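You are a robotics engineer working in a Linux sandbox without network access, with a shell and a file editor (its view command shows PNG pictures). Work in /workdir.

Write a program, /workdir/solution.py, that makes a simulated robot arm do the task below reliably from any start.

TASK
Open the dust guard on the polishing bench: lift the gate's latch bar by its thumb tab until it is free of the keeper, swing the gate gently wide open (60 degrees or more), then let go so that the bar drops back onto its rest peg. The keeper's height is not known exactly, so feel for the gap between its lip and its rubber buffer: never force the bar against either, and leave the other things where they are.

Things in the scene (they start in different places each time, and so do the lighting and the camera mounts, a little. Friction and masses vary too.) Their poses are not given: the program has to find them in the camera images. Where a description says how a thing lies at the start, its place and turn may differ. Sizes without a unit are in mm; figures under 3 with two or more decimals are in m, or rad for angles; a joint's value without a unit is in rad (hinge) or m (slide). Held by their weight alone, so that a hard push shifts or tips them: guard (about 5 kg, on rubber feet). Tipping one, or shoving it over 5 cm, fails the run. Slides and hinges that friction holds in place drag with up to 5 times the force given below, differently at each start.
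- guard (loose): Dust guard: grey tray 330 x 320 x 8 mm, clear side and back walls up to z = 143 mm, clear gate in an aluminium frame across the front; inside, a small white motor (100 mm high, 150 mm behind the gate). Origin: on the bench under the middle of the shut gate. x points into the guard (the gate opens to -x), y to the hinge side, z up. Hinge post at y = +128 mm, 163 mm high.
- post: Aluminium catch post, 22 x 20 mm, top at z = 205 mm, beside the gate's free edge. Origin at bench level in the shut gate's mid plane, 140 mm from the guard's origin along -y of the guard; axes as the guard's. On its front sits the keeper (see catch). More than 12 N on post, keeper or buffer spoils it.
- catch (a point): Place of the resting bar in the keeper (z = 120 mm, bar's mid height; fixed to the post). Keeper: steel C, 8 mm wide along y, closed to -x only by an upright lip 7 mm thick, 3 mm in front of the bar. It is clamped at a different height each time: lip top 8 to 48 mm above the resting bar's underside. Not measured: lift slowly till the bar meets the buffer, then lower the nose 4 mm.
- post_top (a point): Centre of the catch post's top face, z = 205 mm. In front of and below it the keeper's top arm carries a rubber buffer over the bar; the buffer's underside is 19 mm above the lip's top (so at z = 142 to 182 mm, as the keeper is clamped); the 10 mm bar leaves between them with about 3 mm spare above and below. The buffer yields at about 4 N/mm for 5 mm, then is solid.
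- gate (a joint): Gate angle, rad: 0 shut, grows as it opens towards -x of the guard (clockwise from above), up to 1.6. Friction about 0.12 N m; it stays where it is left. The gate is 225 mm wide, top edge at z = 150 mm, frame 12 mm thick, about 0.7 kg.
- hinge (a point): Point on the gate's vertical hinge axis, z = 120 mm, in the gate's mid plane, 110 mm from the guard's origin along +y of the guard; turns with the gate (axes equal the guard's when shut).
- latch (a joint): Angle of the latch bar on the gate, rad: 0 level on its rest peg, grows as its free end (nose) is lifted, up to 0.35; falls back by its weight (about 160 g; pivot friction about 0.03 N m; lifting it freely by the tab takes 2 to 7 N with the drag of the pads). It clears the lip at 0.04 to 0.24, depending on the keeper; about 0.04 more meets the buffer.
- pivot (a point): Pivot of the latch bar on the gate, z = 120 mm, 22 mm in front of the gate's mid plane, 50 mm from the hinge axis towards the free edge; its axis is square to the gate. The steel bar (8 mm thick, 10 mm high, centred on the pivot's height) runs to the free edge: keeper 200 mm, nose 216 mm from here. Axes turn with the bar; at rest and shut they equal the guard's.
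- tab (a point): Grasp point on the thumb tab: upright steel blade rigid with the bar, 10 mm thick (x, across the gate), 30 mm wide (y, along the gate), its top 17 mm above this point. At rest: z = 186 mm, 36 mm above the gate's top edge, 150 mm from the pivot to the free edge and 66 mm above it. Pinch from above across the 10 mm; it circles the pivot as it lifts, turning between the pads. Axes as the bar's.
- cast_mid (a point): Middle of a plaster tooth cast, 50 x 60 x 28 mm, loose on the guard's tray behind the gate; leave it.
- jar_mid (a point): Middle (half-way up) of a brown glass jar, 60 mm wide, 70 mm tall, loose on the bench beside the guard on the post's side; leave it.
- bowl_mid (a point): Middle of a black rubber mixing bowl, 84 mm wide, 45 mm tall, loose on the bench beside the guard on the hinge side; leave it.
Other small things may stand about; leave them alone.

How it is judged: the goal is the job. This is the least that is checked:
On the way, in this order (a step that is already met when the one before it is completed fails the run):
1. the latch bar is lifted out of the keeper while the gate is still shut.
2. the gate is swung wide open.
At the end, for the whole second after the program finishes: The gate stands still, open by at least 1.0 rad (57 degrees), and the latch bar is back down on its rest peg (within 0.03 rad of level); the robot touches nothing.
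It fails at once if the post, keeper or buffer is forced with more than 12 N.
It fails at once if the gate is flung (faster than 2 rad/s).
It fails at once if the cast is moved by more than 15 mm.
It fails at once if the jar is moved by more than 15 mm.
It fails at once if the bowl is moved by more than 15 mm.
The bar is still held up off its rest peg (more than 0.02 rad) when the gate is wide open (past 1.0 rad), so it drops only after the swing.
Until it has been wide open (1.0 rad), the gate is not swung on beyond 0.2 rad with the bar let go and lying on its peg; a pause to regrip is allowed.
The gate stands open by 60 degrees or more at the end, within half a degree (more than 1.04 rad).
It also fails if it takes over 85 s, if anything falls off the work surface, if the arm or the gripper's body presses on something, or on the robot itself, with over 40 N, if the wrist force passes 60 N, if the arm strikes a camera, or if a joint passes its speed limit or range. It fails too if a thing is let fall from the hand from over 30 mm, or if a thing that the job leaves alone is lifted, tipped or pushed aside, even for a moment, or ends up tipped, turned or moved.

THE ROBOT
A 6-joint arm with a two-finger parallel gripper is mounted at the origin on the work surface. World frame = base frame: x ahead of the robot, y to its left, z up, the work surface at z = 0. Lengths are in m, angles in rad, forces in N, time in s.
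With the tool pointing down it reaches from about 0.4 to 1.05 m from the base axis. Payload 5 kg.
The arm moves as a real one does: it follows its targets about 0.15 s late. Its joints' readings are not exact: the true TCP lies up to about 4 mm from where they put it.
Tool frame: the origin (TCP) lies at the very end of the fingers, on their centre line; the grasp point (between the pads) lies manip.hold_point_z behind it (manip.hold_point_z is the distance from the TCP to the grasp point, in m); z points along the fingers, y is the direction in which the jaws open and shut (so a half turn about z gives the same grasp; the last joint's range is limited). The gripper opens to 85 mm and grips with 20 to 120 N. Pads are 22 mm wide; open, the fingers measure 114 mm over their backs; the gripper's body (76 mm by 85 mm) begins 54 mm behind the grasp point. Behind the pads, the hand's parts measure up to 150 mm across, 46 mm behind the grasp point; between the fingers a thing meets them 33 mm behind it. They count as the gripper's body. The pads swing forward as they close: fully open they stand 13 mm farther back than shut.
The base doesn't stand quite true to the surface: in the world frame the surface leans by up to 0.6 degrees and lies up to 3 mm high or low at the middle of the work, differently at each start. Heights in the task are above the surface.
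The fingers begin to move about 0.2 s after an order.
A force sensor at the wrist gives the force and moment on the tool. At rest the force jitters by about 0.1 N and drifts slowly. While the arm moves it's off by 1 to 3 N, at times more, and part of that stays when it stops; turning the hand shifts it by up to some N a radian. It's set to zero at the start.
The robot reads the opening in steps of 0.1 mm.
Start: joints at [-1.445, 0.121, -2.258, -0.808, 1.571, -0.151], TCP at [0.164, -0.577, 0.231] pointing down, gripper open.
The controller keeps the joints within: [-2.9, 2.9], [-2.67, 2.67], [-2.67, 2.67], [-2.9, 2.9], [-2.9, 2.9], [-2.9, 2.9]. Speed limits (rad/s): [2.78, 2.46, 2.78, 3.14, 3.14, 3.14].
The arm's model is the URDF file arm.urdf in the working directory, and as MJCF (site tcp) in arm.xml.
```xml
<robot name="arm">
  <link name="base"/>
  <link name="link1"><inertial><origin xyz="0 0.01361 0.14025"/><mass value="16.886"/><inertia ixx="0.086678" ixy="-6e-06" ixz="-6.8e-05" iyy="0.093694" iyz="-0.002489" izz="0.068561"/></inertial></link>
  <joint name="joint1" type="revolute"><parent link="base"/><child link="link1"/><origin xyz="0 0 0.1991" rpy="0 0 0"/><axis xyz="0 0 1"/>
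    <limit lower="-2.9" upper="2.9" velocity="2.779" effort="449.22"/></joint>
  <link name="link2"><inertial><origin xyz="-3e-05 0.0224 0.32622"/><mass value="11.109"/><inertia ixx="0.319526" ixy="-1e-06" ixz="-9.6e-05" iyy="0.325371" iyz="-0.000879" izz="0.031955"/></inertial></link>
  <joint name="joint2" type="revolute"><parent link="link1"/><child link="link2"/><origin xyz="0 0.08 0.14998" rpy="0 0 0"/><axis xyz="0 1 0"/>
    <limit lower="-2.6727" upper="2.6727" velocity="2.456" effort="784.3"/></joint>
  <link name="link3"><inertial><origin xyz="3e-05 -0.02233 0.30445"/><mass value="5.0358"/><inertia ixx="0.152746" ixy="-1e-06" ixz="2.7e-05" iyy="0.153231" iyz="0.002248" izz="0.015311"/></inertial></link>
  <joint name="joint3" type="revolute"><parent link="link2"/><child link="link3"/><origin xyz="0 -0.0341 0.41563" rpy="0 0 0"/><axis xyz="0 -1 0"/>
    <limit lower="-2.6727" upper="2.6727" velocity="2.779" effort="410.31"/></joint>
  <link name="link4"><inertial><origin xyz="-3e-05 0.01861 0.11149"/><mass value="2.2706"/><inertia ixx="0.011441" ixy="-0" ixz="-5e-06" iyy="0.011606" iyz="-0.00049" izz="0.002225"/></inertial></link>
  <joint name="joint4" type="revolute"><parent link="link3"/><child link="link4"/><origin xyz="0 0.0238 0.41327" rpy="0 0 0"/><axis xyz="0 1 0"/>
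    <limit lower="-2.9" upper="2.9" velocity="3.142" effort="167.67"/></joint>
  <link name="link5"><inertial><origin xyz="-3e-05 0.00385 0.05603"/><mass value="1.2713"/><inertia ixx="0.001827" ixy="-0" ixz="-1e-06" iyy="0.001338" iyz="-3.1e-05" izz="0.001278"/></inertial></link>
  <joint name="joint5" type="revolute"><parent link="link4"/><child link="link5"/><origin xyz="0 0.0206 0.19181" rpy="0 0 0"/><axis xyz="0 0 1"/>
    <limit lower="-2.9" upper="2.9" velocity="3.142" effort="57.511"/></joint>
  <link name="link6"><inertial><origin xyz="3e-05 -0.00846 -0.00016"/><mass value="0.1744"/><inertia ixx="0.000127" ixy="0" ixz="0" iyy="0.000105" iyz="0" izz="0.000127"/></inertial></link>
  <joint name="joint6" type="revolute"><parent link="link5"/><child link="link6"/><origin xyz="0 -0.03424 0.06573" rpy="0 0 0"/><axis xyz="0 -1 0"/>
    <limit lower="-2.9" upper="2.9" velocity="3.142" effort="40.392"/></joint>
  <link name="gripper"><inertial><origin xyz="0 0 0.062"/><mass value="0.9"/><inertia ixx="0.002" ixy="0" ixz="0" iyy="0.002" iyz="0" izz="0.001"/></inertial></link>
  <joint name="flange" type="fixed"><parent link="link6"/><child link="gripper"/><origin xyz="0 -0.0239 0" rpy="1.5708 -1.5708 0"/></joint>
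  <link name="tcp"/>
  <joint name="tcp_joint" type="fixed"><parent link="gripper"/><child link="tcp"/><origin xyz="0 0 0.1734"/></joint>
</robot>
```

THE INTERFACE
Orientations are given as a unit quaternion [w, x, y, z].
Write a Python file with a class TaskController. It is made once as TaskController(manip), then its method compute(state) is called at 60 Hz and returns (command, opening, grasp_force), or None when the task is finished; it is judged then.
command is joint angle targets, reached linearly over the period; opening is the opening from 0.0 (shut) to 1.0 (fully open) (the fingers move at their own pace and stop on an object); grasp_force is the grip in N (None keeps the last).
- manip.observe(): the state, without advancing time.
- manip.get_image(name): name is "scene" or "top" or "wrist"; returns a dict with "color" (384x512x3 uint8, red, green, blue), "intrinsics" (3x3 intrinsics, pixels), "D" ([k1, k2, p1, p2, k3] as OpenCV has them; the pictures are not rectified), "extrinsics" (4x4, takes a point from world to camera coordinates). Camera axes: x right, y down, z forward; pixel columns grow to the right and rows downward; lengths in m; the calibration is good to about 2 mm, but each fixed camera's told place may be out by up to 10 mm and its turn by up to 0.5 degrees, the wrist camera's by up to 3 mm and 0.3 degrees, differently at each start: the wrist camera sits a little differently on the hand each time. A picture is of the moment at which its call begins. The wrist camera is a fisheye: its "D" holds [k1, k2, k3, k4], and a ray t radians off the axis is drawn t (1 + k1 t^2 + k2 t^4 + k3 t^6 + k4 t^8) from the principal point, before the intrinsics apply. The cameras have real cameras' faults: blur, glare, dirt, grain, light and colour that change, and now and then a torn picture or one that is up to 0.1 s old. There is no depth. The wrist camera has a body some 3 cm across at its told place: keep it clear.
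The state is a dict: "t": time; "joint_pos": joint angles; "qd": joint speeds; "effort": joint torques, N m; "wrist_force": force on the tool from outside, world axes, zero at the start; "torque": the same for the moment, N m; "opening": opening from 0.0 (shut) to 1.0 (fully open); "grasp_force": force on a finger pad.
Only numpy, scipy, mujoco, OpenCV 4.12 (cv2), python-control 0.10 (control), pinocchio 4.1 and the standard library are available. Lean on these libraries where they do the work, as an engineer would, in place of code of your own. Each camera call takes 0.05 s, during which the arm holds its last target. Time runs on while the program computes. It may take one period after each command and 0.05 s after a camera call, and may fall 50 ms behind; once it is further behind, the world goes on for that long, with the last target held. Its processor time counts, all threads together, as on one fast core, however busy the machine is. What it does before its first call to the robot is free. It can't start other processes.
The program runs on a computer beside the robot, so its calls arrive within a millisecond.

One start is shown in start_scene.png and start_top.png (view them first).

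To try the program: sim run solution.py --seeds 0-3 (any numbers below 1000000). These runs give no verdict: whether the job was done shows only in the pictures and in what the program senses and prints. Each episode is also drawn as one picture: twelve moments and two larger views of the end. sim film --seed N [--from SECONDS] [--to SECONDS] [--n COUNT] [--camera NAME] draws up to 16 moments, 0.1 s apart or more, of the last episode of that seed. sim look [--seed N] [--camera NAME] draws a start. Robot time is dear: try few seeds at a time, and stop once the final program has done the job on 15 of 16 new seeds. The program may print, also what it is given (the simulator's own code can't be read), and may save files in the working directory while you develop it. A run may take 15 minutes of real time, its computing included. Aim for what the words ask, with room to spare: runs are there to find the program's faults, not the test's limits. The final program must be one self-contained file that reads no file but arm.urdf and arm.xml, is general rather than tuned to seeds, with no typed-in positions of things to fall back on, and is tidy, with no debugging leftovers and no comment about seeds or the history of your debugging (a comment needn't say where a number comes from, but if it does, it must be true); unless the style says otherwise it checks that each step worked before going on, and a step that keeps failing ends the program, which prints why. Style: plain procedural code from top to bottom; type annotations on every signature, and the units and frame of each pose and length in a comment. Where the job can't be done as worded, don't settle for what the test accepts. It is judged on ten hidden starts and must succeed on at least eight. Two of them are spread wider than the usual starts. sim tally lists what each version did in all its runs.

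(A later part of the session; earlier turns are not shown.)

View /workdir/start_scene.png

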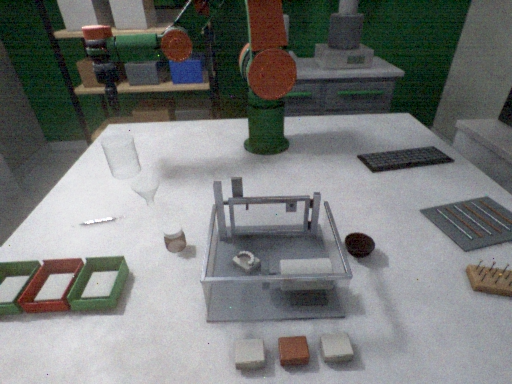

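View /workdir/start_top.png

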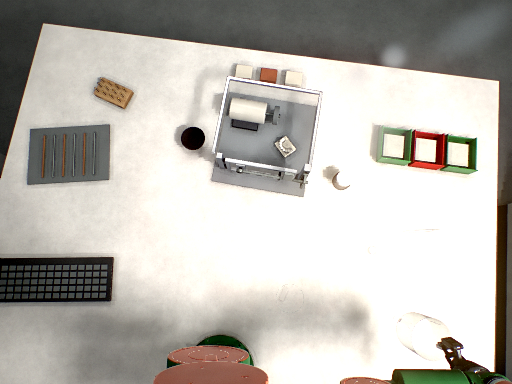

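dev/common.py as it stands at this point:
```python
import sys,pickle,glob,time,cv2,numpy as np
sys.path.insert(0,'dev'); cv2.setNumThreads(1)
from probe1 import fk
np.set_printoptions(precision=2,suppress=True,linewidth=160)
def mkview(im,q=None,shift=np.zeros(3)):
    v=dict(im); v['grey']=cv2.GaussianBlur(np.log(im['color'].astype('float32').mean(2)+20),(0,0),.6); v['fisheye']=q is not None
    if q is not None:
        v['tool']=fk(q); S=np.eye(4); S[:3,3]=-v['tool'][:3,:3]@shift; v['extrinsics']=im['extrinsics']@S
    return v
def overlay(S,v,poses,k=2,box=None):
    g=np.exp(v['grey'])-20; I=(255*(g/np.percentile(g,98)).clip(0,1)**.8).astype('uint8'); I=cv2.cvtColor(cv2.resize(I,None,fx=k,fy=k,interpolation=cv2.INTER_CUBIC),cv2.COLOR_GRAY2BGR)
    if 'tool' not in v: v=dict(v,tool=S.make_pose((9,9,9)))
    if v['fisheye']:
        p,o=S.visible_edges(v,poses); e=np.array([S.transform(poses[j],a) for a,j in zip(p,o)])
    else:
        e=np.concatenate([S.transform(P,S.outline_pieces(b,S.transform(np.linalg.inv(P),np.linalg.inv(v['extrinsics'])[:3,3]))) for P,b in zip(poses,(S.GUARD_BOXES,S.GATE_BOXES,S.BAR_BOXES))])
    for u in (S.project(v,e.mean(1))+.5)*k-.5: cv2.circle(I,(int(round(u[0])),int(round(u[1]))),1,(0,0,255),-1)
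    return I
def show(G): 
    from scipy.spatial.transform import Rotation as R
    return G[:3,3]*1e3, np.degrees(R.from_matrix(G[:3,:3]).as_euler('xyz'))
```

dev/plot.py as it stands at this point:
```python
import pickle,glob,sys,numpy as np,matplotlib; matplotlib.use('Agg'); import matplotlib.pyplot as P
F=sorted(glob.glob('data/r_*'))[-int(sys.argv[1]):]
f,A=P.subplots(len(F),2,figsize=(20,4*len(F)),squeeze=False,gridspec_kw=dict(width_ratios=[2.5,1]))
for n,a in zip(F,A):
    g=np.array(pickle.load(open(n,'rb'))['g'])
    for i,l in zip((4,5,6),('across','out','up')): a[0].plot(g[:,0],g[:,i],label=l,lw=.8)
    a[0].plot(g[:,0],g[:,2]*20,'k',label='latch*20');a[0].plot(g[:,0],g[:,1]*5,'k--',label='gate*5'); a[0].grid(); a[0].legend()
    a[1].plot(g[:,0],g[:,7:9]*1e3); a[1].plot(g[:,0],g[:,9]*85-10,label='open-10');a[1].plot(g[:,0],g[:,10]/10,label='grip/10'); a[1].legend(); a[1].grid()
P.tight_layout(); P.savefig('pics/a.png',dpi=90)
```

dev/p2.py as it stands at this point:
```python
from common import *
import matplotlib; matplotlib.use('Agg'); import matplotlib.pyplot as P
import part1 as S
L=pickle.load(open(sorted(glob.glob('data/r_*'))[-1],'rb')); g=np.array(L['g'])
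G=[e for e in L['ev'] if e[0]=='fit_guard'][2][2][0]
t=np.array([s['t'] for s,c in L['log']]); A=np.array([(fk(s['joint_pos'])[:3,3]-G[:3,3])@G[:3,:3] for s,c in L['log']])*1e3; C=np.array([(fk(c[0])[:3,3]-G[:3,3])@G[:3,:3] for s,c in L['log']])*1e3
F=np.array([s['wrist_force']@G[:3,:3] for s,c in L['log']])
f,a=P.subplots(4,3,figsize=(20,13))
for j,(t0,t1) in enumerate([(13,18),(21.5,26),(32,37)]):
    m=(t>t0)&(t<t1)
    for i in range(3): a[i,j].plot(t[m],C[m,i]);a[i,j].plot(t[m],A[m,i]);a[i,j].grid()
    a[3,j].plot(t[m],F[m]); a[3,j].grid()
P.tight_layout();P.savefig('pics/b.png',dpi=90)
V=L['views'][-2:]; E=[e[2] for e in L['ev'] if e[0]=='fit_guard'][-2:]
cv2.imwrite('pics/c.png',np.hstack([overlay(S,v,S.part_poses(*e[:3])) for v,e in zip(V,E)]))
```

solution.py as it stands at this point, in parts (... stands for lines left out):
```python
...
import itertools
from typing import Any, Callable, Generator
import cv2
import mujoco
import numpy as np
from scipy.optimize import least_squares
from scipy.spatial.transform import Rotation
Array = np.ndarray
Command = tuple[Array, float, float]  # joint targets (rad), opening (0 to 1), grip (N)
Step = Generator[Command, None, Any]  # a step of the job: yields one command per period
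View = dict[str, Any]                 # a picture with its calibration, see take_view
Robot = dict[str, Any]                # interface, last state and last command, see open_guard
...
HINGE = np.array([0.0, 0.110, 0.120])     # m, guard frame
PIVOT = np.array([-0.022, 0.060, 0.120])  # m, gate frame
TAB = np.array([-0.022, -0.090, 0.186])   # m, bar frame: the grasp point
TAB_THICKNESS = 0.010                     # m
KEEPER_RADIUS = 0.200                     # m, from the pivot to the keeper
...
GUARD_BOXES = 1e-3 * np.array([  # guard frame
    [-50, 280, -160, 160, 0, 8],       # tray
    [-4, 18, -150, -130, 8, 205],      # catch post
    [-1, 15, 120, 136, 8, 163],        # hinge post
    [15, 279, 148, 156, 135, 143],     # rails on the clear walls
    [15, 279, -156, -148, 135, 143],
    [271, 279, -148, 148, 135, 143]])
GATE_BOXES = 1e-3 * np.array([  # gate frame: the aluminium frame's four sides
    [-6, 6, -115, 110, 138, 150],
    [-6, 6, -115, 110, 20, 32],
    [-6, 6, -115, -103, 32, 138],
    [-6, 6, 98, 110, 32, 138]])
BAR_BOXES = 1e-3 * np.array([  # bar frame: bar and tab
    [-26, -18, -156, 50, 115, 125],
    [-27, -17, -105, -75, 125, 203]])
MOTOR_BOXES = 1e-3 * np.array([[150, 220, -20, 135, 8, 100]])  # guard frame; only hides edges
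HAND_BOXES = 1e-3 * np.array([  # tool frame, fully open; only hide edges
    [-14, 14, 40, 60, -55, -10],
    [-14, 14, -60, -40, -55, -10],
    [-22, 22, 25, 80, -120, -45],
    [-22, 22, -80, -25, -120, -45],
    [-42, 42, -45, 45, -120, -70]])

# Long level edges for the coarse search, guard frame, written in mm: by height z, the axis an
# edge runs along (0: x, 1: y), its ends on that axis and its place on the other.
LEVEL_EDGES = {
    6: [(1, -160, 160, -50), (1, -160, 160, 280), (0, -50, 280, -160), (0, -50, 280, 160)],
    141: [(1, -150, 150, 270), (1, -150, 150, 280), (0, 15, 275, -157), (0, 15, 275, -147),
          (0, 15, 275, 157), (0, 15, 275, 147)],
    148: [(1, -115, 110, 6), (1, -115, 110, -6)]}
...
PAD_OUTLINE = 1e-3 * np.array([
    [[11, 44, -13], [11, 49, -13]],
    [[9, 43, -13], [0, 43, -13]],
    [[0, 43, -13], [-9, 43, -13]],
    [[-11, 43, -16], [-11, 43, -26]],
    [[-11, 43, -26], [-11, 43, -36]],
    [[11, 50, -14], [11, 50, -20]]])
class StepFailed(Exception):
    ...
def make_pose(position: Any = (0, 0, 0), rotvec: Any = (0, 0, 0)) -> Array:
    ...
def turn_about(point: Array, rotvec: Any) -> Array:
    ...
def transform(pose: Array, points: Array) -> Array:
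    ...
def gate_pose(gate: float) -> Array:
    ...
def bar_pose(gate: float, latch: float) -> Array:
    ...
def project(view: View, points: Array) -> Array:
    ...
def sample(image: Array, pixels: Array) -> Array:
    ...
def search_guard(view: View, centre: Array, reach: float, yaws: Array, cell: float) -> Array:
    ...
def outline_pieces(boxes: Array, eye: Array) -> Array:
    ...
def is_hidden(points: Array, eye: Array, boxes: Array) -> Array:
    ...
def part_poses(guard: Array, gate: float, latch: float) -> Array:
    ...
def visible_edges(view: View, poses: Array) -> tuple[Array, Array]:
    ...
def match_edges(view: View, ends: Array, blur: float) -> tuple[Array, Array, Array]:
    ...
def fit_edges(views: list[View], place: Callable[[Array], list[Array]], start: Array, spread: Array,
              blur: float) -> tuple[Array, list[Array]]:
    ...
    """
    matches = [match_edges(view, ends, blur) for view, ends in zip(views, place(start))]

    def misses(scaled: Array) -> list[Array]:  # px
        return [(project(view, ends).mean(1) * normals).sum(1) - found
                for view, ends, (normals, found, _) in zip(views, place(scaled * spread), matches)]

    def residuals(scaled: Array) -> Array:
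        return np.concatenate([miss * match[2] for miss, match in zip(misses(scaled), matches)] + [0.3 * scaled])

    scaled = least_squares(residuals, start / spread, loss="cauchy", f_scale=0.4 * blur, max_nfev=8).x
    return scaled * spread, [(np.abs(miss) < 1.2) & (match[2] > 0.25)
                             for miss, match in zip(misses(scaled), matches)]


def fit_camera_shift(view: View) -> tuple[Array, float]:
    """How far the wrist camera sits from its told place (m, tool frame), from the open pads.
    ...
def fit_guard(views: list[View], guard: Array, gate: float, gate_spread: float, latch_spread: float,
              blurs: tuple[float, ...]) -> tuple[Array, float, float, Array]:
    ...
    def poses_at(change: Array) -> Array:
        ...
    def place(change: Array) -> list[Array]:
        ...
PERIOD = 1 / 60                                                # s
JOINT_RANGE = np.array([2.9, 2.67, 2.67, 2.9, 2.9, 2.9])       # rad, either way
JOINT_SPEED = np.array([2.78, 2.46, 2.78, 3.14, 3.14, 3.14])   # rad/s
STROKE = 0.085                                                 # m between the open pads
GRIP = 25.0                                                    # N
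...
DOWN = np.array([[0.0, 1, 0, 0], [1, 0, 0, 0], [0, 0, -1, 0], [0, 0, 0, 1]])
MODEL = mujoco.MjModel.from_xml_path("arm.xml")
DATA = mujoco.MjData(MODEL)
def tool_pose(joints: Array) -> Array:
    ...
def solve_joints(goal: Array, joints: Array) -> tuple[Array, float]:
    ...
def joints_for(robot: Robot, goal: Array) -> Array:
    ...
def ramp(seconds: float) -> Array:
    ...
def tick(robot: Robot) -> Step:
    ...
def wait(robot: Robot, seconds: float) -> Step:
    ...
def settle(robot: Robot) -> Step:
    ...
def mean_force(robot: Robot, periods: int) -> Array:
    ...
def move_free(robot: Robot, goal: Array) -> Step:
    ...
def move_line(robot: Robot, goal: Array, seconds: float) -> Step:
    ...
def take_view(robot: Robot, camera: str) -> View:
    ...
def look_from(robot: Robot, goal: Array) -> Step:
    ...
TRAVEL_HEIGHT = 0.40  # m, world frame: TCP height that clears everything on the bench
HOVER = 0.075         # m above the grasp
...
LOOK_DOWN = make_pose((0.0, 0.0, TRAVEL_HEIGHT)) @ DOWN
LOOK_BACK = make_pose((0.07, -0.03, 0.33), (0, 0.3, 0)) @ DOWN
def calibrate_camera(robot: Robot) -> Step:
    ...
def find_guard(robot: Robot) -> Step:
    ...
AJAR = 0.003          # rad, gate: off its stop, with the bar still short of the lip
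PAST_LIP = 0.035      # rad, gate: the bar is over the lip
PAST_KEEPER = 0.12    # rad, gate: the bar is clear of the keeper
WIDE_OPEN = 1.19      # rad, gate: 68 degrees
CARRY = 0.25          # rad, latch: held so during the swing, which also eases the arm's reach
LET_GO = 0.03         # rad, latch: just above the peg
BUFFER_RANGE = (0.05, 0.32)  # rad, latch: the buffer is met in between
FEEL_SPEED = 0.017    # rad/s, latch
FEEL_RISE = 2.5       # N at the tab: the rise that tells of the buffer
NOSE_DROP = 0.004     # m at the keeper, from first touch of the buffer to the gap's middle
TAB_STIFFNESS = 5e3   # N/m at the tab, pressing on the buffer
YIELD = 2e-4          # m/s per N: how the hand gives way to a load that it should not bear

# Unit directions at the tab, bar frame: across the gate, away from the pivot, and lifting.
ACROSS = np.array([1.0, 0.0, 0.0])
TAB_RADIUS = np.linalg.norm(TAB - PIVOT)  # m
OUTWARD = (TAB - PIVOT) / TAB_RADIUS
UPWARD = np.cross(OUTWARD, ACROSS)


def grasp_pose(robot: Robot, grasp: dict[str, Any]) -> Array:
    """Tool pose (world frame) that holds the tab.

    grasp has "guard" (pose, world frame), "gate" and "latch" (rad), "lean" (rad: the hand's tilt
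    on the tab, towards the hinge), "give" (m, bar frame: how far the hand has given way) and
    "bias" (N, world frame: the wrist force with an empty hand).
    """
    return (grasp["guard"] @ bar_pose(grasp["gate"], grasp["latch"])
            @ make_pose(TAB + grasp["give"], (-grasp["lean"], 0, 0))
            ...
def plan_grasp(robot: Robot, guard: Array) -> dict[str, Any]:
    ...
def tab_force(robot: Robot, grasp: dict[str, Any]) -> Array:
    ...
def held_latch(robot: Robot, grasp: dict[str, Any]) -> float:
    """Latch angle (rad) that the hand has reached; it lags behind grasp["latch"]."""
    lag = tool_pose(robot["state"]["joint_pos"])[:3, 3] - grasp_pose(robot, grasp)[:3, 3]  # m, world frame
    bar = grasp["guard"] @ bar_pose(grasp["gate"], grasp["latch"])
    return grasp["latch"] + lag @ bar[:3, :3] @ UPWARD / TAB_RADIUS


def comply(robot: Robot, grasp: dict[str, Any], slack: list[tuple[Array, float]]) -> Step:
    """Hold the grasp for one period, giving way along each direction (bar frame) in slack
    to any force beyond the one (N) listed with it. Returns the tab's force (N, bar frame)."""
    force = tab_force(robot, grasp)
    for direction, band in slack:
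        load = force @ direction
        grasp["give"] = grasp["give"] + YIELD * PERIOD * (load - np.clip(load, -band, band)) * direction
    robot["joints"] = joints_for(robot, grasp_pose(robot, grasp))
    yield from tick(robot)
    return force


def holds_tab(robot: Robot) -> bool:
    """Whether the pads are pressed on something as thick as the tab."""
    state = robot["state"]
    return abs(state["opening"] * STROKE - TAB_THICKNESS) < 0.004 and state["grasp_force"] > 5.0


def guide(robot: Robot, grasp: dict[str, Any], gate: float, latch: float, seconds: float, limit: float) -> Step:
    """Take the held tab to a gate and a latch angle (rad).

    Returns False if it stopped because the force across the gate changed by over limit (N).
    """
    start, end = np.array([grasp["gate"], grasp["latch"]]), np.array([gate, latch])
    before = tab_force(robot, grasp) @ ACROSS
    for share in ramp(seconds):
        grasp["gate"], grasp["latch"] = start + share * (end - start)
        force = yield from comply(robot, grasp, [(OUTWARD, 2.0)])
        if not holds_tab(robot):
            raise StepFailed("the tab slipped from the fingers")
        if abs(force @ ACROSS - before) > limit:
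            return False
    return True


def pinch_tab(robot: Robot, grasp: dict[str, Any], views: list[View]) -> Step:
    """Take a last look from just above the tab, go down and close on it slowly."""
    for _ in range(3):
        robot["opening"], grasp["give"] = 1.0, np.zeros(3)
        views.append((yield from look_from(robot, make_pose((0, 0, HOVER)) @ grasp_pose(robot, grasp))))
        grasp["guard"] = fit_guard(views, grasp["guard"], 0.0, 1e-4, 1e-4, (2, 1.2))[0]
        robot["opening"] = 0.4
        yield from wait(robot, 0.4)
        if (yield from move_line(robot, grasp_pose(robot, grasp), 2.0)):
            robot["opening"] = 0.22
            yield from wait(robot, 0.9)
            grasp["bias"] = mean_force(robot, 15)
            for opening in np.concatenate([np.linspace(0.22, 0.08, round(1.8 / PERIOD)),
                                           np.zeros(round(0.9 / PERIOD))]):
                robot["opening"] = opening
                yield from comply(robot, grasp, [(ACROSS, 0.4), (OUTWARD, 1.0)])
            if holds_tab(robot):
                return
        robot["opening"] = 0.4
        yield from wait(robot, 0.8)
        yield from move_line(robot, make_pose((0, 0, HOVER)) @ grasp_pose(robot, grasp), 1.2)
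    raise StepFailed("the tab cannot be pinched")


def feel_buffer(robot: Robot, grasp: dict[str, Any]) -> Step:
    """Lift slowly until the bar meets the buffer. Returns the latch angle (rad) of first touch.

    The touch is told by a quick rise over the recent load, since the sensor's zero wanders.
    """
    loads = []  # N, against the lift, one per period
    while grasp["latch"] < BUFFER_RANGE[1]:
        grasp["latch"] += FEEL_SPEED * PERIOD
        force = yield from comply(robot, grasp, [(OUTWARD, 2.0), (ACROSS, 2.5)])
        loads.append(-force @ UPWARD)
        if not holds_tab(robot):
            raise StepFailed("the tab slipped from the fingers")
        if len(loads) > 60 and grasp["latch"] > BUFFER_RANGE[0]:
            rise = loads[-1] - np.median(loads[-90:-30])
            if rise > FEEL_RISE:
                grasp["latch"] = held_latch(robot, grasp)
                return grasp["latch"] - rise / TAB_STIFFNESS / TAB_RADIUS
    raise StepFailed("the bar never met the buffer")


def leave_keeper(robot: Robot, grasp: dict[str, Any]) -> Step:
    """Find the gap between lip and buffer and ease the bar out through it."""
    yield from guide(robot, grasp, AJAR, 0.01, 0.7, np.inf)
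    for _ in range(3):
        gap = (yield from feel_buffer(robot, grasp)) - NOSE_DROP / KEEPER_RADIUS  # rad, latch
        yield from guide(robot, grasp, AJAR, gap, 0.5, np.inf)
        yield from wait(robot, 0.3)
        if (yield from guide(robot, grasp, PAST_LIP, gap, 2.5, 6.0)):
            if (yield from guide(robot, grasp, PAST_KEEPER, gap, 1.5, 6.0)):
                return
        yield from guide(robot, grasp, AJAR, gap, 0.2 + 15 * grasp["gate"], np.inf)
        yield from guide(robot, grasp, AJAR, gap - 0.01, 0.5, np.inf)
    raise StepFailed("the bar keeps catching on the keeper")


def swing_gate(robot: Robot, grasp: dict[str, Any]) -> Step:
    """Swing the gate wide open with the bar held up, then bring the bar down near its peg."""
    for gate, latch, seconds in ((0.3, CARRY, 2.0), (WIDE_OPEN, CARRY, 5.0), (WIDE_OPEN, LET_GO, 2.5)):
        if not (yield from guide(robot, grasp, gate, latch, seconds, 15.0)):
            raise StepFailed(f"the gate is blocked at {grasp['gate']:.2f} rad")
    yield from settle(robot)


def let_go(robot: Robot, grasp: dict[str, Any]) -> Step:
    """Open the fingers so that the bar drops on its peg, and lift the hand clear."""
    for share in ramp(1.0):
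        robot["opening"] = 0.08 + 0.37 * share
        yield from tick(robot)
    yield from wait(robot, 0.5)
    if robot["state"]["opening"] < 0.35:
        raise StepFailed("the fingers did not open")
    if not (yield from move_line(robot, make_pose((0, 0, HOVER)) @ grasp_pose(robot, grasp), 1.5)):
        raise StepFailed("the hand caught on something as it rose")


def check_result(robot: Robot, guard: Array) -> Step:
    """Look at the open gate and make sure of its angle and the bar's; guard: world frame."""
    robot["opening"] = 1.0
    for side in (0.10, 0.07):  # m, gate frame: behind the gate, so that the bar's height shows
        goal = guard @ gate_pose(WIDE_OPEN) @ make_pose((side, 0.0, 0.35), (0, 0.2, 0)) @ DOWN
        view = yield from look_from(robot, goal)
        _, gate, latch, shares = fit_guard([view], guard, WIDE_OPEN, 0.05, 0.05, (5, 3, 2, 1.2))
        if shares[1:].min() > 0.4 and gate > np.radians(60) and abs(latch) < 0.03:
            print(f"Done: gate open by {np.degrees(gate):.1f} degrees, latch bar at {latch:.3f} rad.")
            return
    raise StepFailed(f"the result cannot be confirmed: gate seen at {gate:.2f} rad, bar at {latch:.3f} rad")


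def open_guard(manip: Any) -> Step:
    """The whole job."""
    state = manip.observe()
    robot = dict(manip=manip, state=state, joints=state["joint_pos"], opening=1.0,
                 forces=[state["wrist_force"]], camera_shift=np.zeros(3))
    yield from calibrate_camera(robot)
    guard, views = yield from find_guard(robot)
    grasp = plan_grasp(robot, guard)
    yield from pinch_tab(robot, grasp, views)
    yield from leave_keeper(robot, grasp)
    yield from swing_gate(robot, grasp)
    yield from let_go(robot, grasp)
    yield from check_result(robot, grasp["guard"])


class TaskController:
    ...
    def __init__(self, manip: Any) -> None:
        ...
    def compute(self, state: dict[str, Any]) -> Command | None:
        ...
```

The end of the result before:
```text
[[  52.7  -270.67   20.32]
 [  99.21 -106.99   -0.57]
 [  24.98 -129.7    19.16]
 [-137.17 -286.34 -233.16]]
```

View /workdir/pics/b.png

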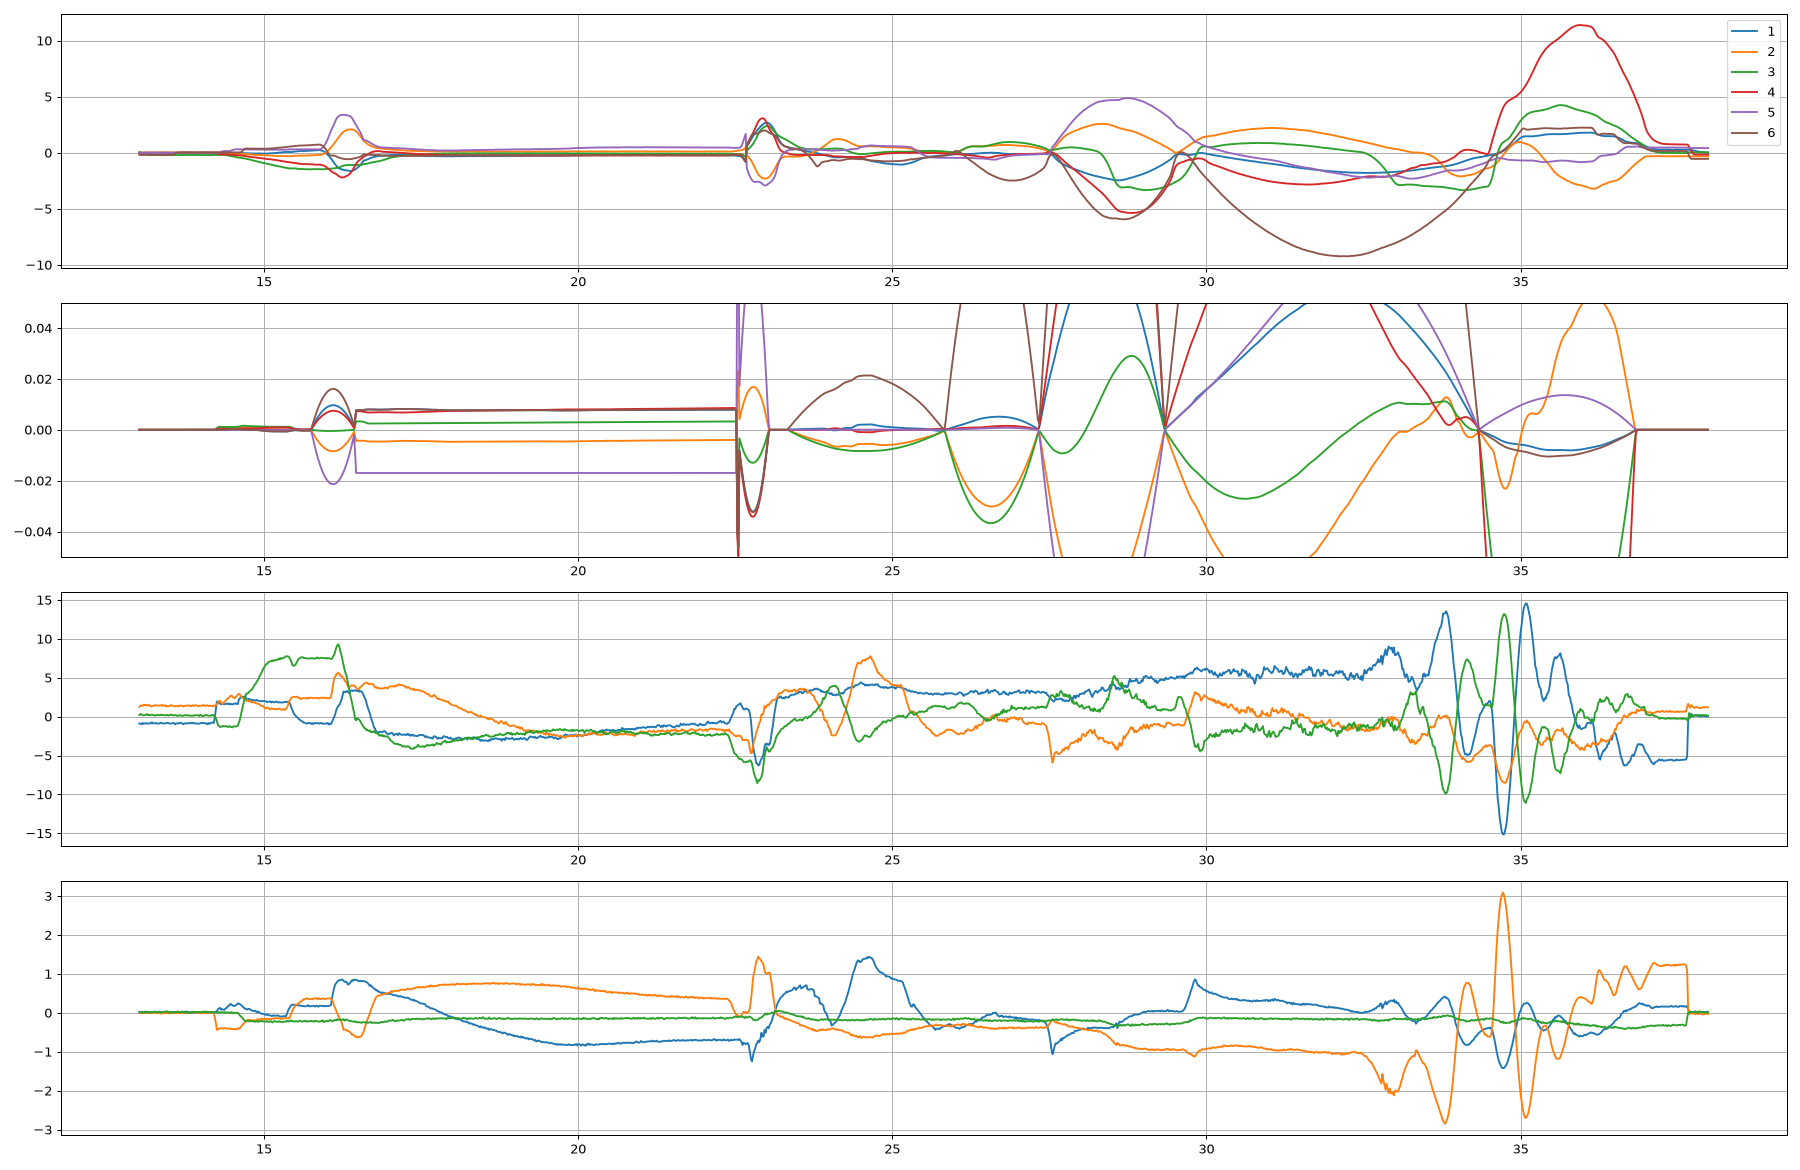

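```bash
cd /workdir; python - <<'E'
s=open('solution.py').read()
def rep(a,b):
    global s
    assert s.count(a)==1,(s.count(a),a); s=s.replace(a,b)
rep('''    [-22, 22, 25, 80, -120, -45],
    [-22, 22, -80, -25, -120, -45],
    [-42, 42, -45, 45, -120, -70]])''','''    [-20, 20, 35, 80, -120, -52],
    [-20, 20, -80, -35, -120, -52],
    [-38, 38, -45, 45, -120, -95]])''')
rep('''    def residuals(scaled: Array) -> Array:
        return np.concatenate([miss * match[2] for miss, match in zip(misses(scaled), matches)] + [0.3 * scaled])

    scaled = least_squares(residuals, start / spread, loss="cauchy", f_scale=0.4 * blur, max_nfev=8).x
''','''    def residuals(scaled: Array) -> Array:  # Cauchy loss on the edges, plain squares on the expectation
        ratio = np.concatenate([miss * match[2] for miss, match in zip(misses(scaled), matches)]) / (0.4 * blur)
        return np.concatenate([0.4 * blur * np.sign(ratio) * np.sqrt(np.log1p(ratio ** 2)), 0.5 * scaled])

    scaled = least_squares(residuals, start / spread, method="lm", xtol=1e-3, ftol=1e-4).x
''')
rep('''YIELD = 2e-4          # m/s per N: how the hand gives way to a load that it should not bear
''','''LIP_FORCE = 7.5       # N across the gate: more than the hinge's drag, so the bar has caught
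BLOCKED_FORCE = 15.0  # N across the gate, once clear of the keeper
ARM_LAG = 0.15        # s
''')
rep('''UPWARD = np.cross(OUTWARD, ACROSS)
''','''UPWARD = np.cross(OUTWARD, ACROSS)
# How fast the hand gives way to a load that it should not bear, m/s per N. The grasp is stiffer
# along the bar than across the gate, so it needs a lower gain there to stay stable.
YIELD_ACROSS = 2e-4
YIELD_OUTWARD = 7e-5
''')
a=s.index('def comply'); b=s.index('def holds_tab')
s=s[:a]+'''def comply(robot: Robot, grasp: dict[str, Any], across_band: float) -> Step:
    """Hold the grasp for one period and return the tab's force (N, bar frame).

    The hand gives way to loads towards or from the pivot, and to those across the gate that
    pass across_band (N).
    """
    force = tab_force(robot, grasp)
    for direction, band, gain in ((OUTWARD, 2.0, YIELD_OUTWARD), (ACROSS, across_band, YIELD_ACROSS)):
        load = force @ direction
        grasp["give"] = grasp["give"] + gain * PERIOD * (load - np.clip(load, -band, band)) * direction
    robot["joints"] = joints_for(robot, grasp_pose(robot, grasp))
    yield from tick(robot)
    return force


'''+s[b:]
a=s.index('def guide'); b=s.index('def pinch_tab')
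s=s[:a]+'''def guide(robot: Robot, grasp: dict[str, Any], gate: float, latch: float, seconds: float,
          limit: float = np.inf) -> Step:
    """Take the held tab to a gate and a latch angle (rad).

    Returns False if it stopped because the gate resisted opening with more than limit (N).
    """
    start = np.array([grasp["gate"], grasp["latch"]])
    path = start + ramp(seconds)[:, None] * ((gate, latch) - start)
    for index, angles in enumerate(path):
        grasp["gate"], grasp["latch"] = angles
        force = yield from comply(robot, grasp, np.inf)
        if not holds_tab(robot):
            raise StepFailed("the tab slipped from the fingers")
        if force @ ACROSS > limit:  # stop where the arm is, not where its target is
            grasp["gate"], grasp["latch"] = path[max(index - round(ARM_LAG / PERIOD), 0)]
            return False
    return True


'''+s[b:]
rep("comply(robot, grasp, [(ACROSS, 0.4), (OUTWARD, 1.0)])","comply(robot, grasp, 0.4)")
a=s.index('def feel_buffer'); b=s.index('def let_go')
s=s[:a]+'''def feel_buffer(robot: Robot, grasp: dict[str, Any]) -> Step:
    """Lift slowly until the bar meets the buffer. Returns the latch angle (rad) of first touch.

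    The sensor's zero wanders, so a touch is a quick rise over the recent load that lasts when
    the hand stops.
    """
    loads = []  # N, against the lift, one per period
    while grasp["latch"] < BUFFER_RANGE[1]:
        grasp["latch"] += FEEL_SPEED * PERIOD
        loads.append(-(yield from comply(robot, grasp, 2.5)) @ UPWARD)
        if not holds_tab(robot):
            raise StepFailed("the tab slipped from the fingers")
        free_load = np.median(loads[-90:-30]) if len(loads) > 60 else FREE_LOAD
        if grasp["latch"] > BUFFER_RANGE[0] and loads[-1] > free_load + FEEL_RISE:
            yield from guide(robot, grasp, grasp["gate"], grasp["latch"] - FEEL_SPEED * ARM_LAG, PERIOD)
            yield from wait(robot, 0.35)
            rise = -tab_force(robot, grasp) @ UPWARD - free_load
            if rise > 0.5 * FEEL_RISE:
                return held_latch(robot, grasp) - rise / TAB_STIFFNESS / TAB_RADIUS
    raise StepFailed("the bar never met the buffer")


def leave_keeper(robot: Robot, grasp: dict[str, Any]) -> Step:
    """Find the gap between lip and buffer and ease the bar out through it."""
    yield from guide(robot, grasp, AJAR, 0.01, 1.0)
    for _ in range(3):
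        gap = (yield from feel_buffer(robot, grasp)) - NOSE_DROP / KEEPER_RADIUS  # rad, latch
        yield from guide(robot, grasp, AJAR, gap, 1.2)
        yield from wait(robot, 0.3)
        if (yield from guide(robot, grasp, PAST_LIP, gap, 2.5, LIP_FORCE)):
            if (yield from guide(robot, grasp, PAST_KEEPER, gap, 1.5, LIP_FORCE)):
                return
        yield from guide(robot, grasp, AJAR, gap, 0.3 + 20 * grasp["gate"])
        yield from guide(robot, grasp, AJAR, gap - 0.015, 0.8)
    raise StepFailed("the bar keeps catching on the keeper")


def swing_gate(robot: Robot, grasp: dict[str, Any]) -> Step:
    """Swing the gate wide open with the bar held up, then bring the bar down near its peg."""
    for gate, latch, seconds in ((0.3, CARRY, 2.5), (WIDE_OPEN, CARRY, 6.0), (WIDE_OPEN, LET_GO, 3.5)):
        if not (yield from guide(robot, grasp, gate, latch, seconds, BLOCKED_FORCE)):
            raise StepFailed(f"the gate is blocked at {grasp['gate']:.2f} rad")
    yield from settle(robot)


'''+s[b:]
rep('''FEEL_RISE = 2.5 ''','''FREE_LOAD = 5.0       # N at the tab: taken for the free lift until that has been measured
FEEL_RISE = 2.5 ''')
a=s.index('def check_result'); b=s.index('        _, gate, latch, shares')
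s=s[:a]+'''def check_result(robot: Robot, grasp: dict[str, Any]) -> Step:
    """Look at the open gate from its front, where the bar's height shows, and check both angles."""
    guard = grasp["guard"]  # world frame
    robot["opening"] = 1.0
    for spot in ((-0.12, 0.0, 0.33), (-0.14, -0.02, 0.35)):  # m, gate frame
        tilt = make_pose(spot, (0, -0.45, 0)) @ make_pose(rotvec=(-0.5 * grasp["lean"], 0, 0))
        view = yield from look_from(robot, guard @ gate_pose(WIDE_OPEN) @ tilt @ DOWN)
'''+s[b:]
rep('check_result(robot, grasp["guard"])','check_result(robot, grasp)')
open('solution.py','w').write(s)
E
cat > dev/p4.py <<'E'
from common import *
sys.path.insert(0,'.'); import solution as S
rows=[]
for f in sorted(glob.glob('data/r_*'))[-int(sys.argv[1]):]:
    L=pickle.load(open(f,'rb')); V=[v for v in L['views'] if v['fisheye']][1:]; E=[e[2] for e in L['ev'] if e[0]=='fit_guard']
    rows.append(np.hstack([overlay(S,V[i],S.part_poses(*E[i][:3]),k=2) for i in (2,-1)]))
cv2.imwrite('pics/c.png',np.vstack(rows))
E
cat solution.py dev/tail.py > dev/dbg.py; sim run dev/dbg.py --seeds 3-4; python dev/plot.py 2; python dev/p4.py 2
```

View /workdir/pics/a.png

View /workdir/pics/c.png

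```text
seed 3: ran (48.6 s, 0.5 s of it while the program computed)
  peaks (forces smoothed over 0.04 s; joint_speed as a share of its limit): {'wrist_N': 13.41, 'joint_speed': 0.34}
  printed:
    1.6 fit_camera_shift [-0.3   0.58  1.47] 0.83
    4.8 fit_guard [506.18  96.68  -2.62] [ 0.01 -0.42  2.71] [487.09   5.63 183.2 ] -0.000 -0.000 [0.91 0.97 0.77]
    7.1 fit_guard [506.66  96.32  -3.74] [-0.08 -0.55  2.74] [487.19   5.55 182.17] -0.000 -0.000 [0.95 0.84 0.78]
    7.1 plan_grasp 0.8
    9.2 fit_guard [506.75  96.34  -3.82] [-0.01 -0.57  2.76] [487.26   5.34 181.97] -0.000 -0.000 [0.78 0.53 0.53]
    24.6 buffer 0.135 give [ 0.25  0.09 -0.04]
    47.1 fit_guard [505.58  92.    -6.3 ] [-0.11 -0.57  3.13] [486.65   1.19 179.64] 1.203 -0.011 [0.86 0.87 0.91]
    Done: gate open by 68.9 degrees, latch bar at -0.011 rad.
seed 4: ran (56.17 s, 0.48 s of it while the program computed)
  peaks (forces smoothed over 0.04 s; joint_speed as a share of its limit): {'wrist_N': 25.61, 'joint_speed': 0.34}
  printed:
    1.6 fit_camera_shift [-0.38  0.56 -2.13] 0.83
    4.7 fit_guard [678.81  24.57   0.22] [ -0.48  -0.02 -12.31] [638.39 -57.14 186.96] -0.000 0.000 [0.88 1.   0.73]
    6.9 fit_guard [677.91  24.7    0.56] [ -0.33   0.28 -12.38] [638.26 -57.64 187.18] -0.000 -0.000 [0.87 0.85 0.78]
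    6.9 plan_grasp 0.0
    9.3 fit_guard [678.13  24.71   0.47] [ -0.28   0.21 -12.41] [638.18 -57.73 186.98] -0.000 -0.000 [0.8  0.94 0.65]
    32.1 buffer 0.262 give [ 0.11 -0.04  0.02]
    54.6 fit_guard [678.22  24.12   0.98] [ -0.02   0.19 -12.55] [637.8  -59.   187.09] 1.190 -0.008 [0.88 0.84 0.82]
    Done: gate open by 68.2 degrees, latch bar at -0.008 rad.
seed 3 drawn, picture: /workdir/pics/film_11_3.png
seed 4 drawn, picture: /workdir/pics/film_11_4.png
2 run
```

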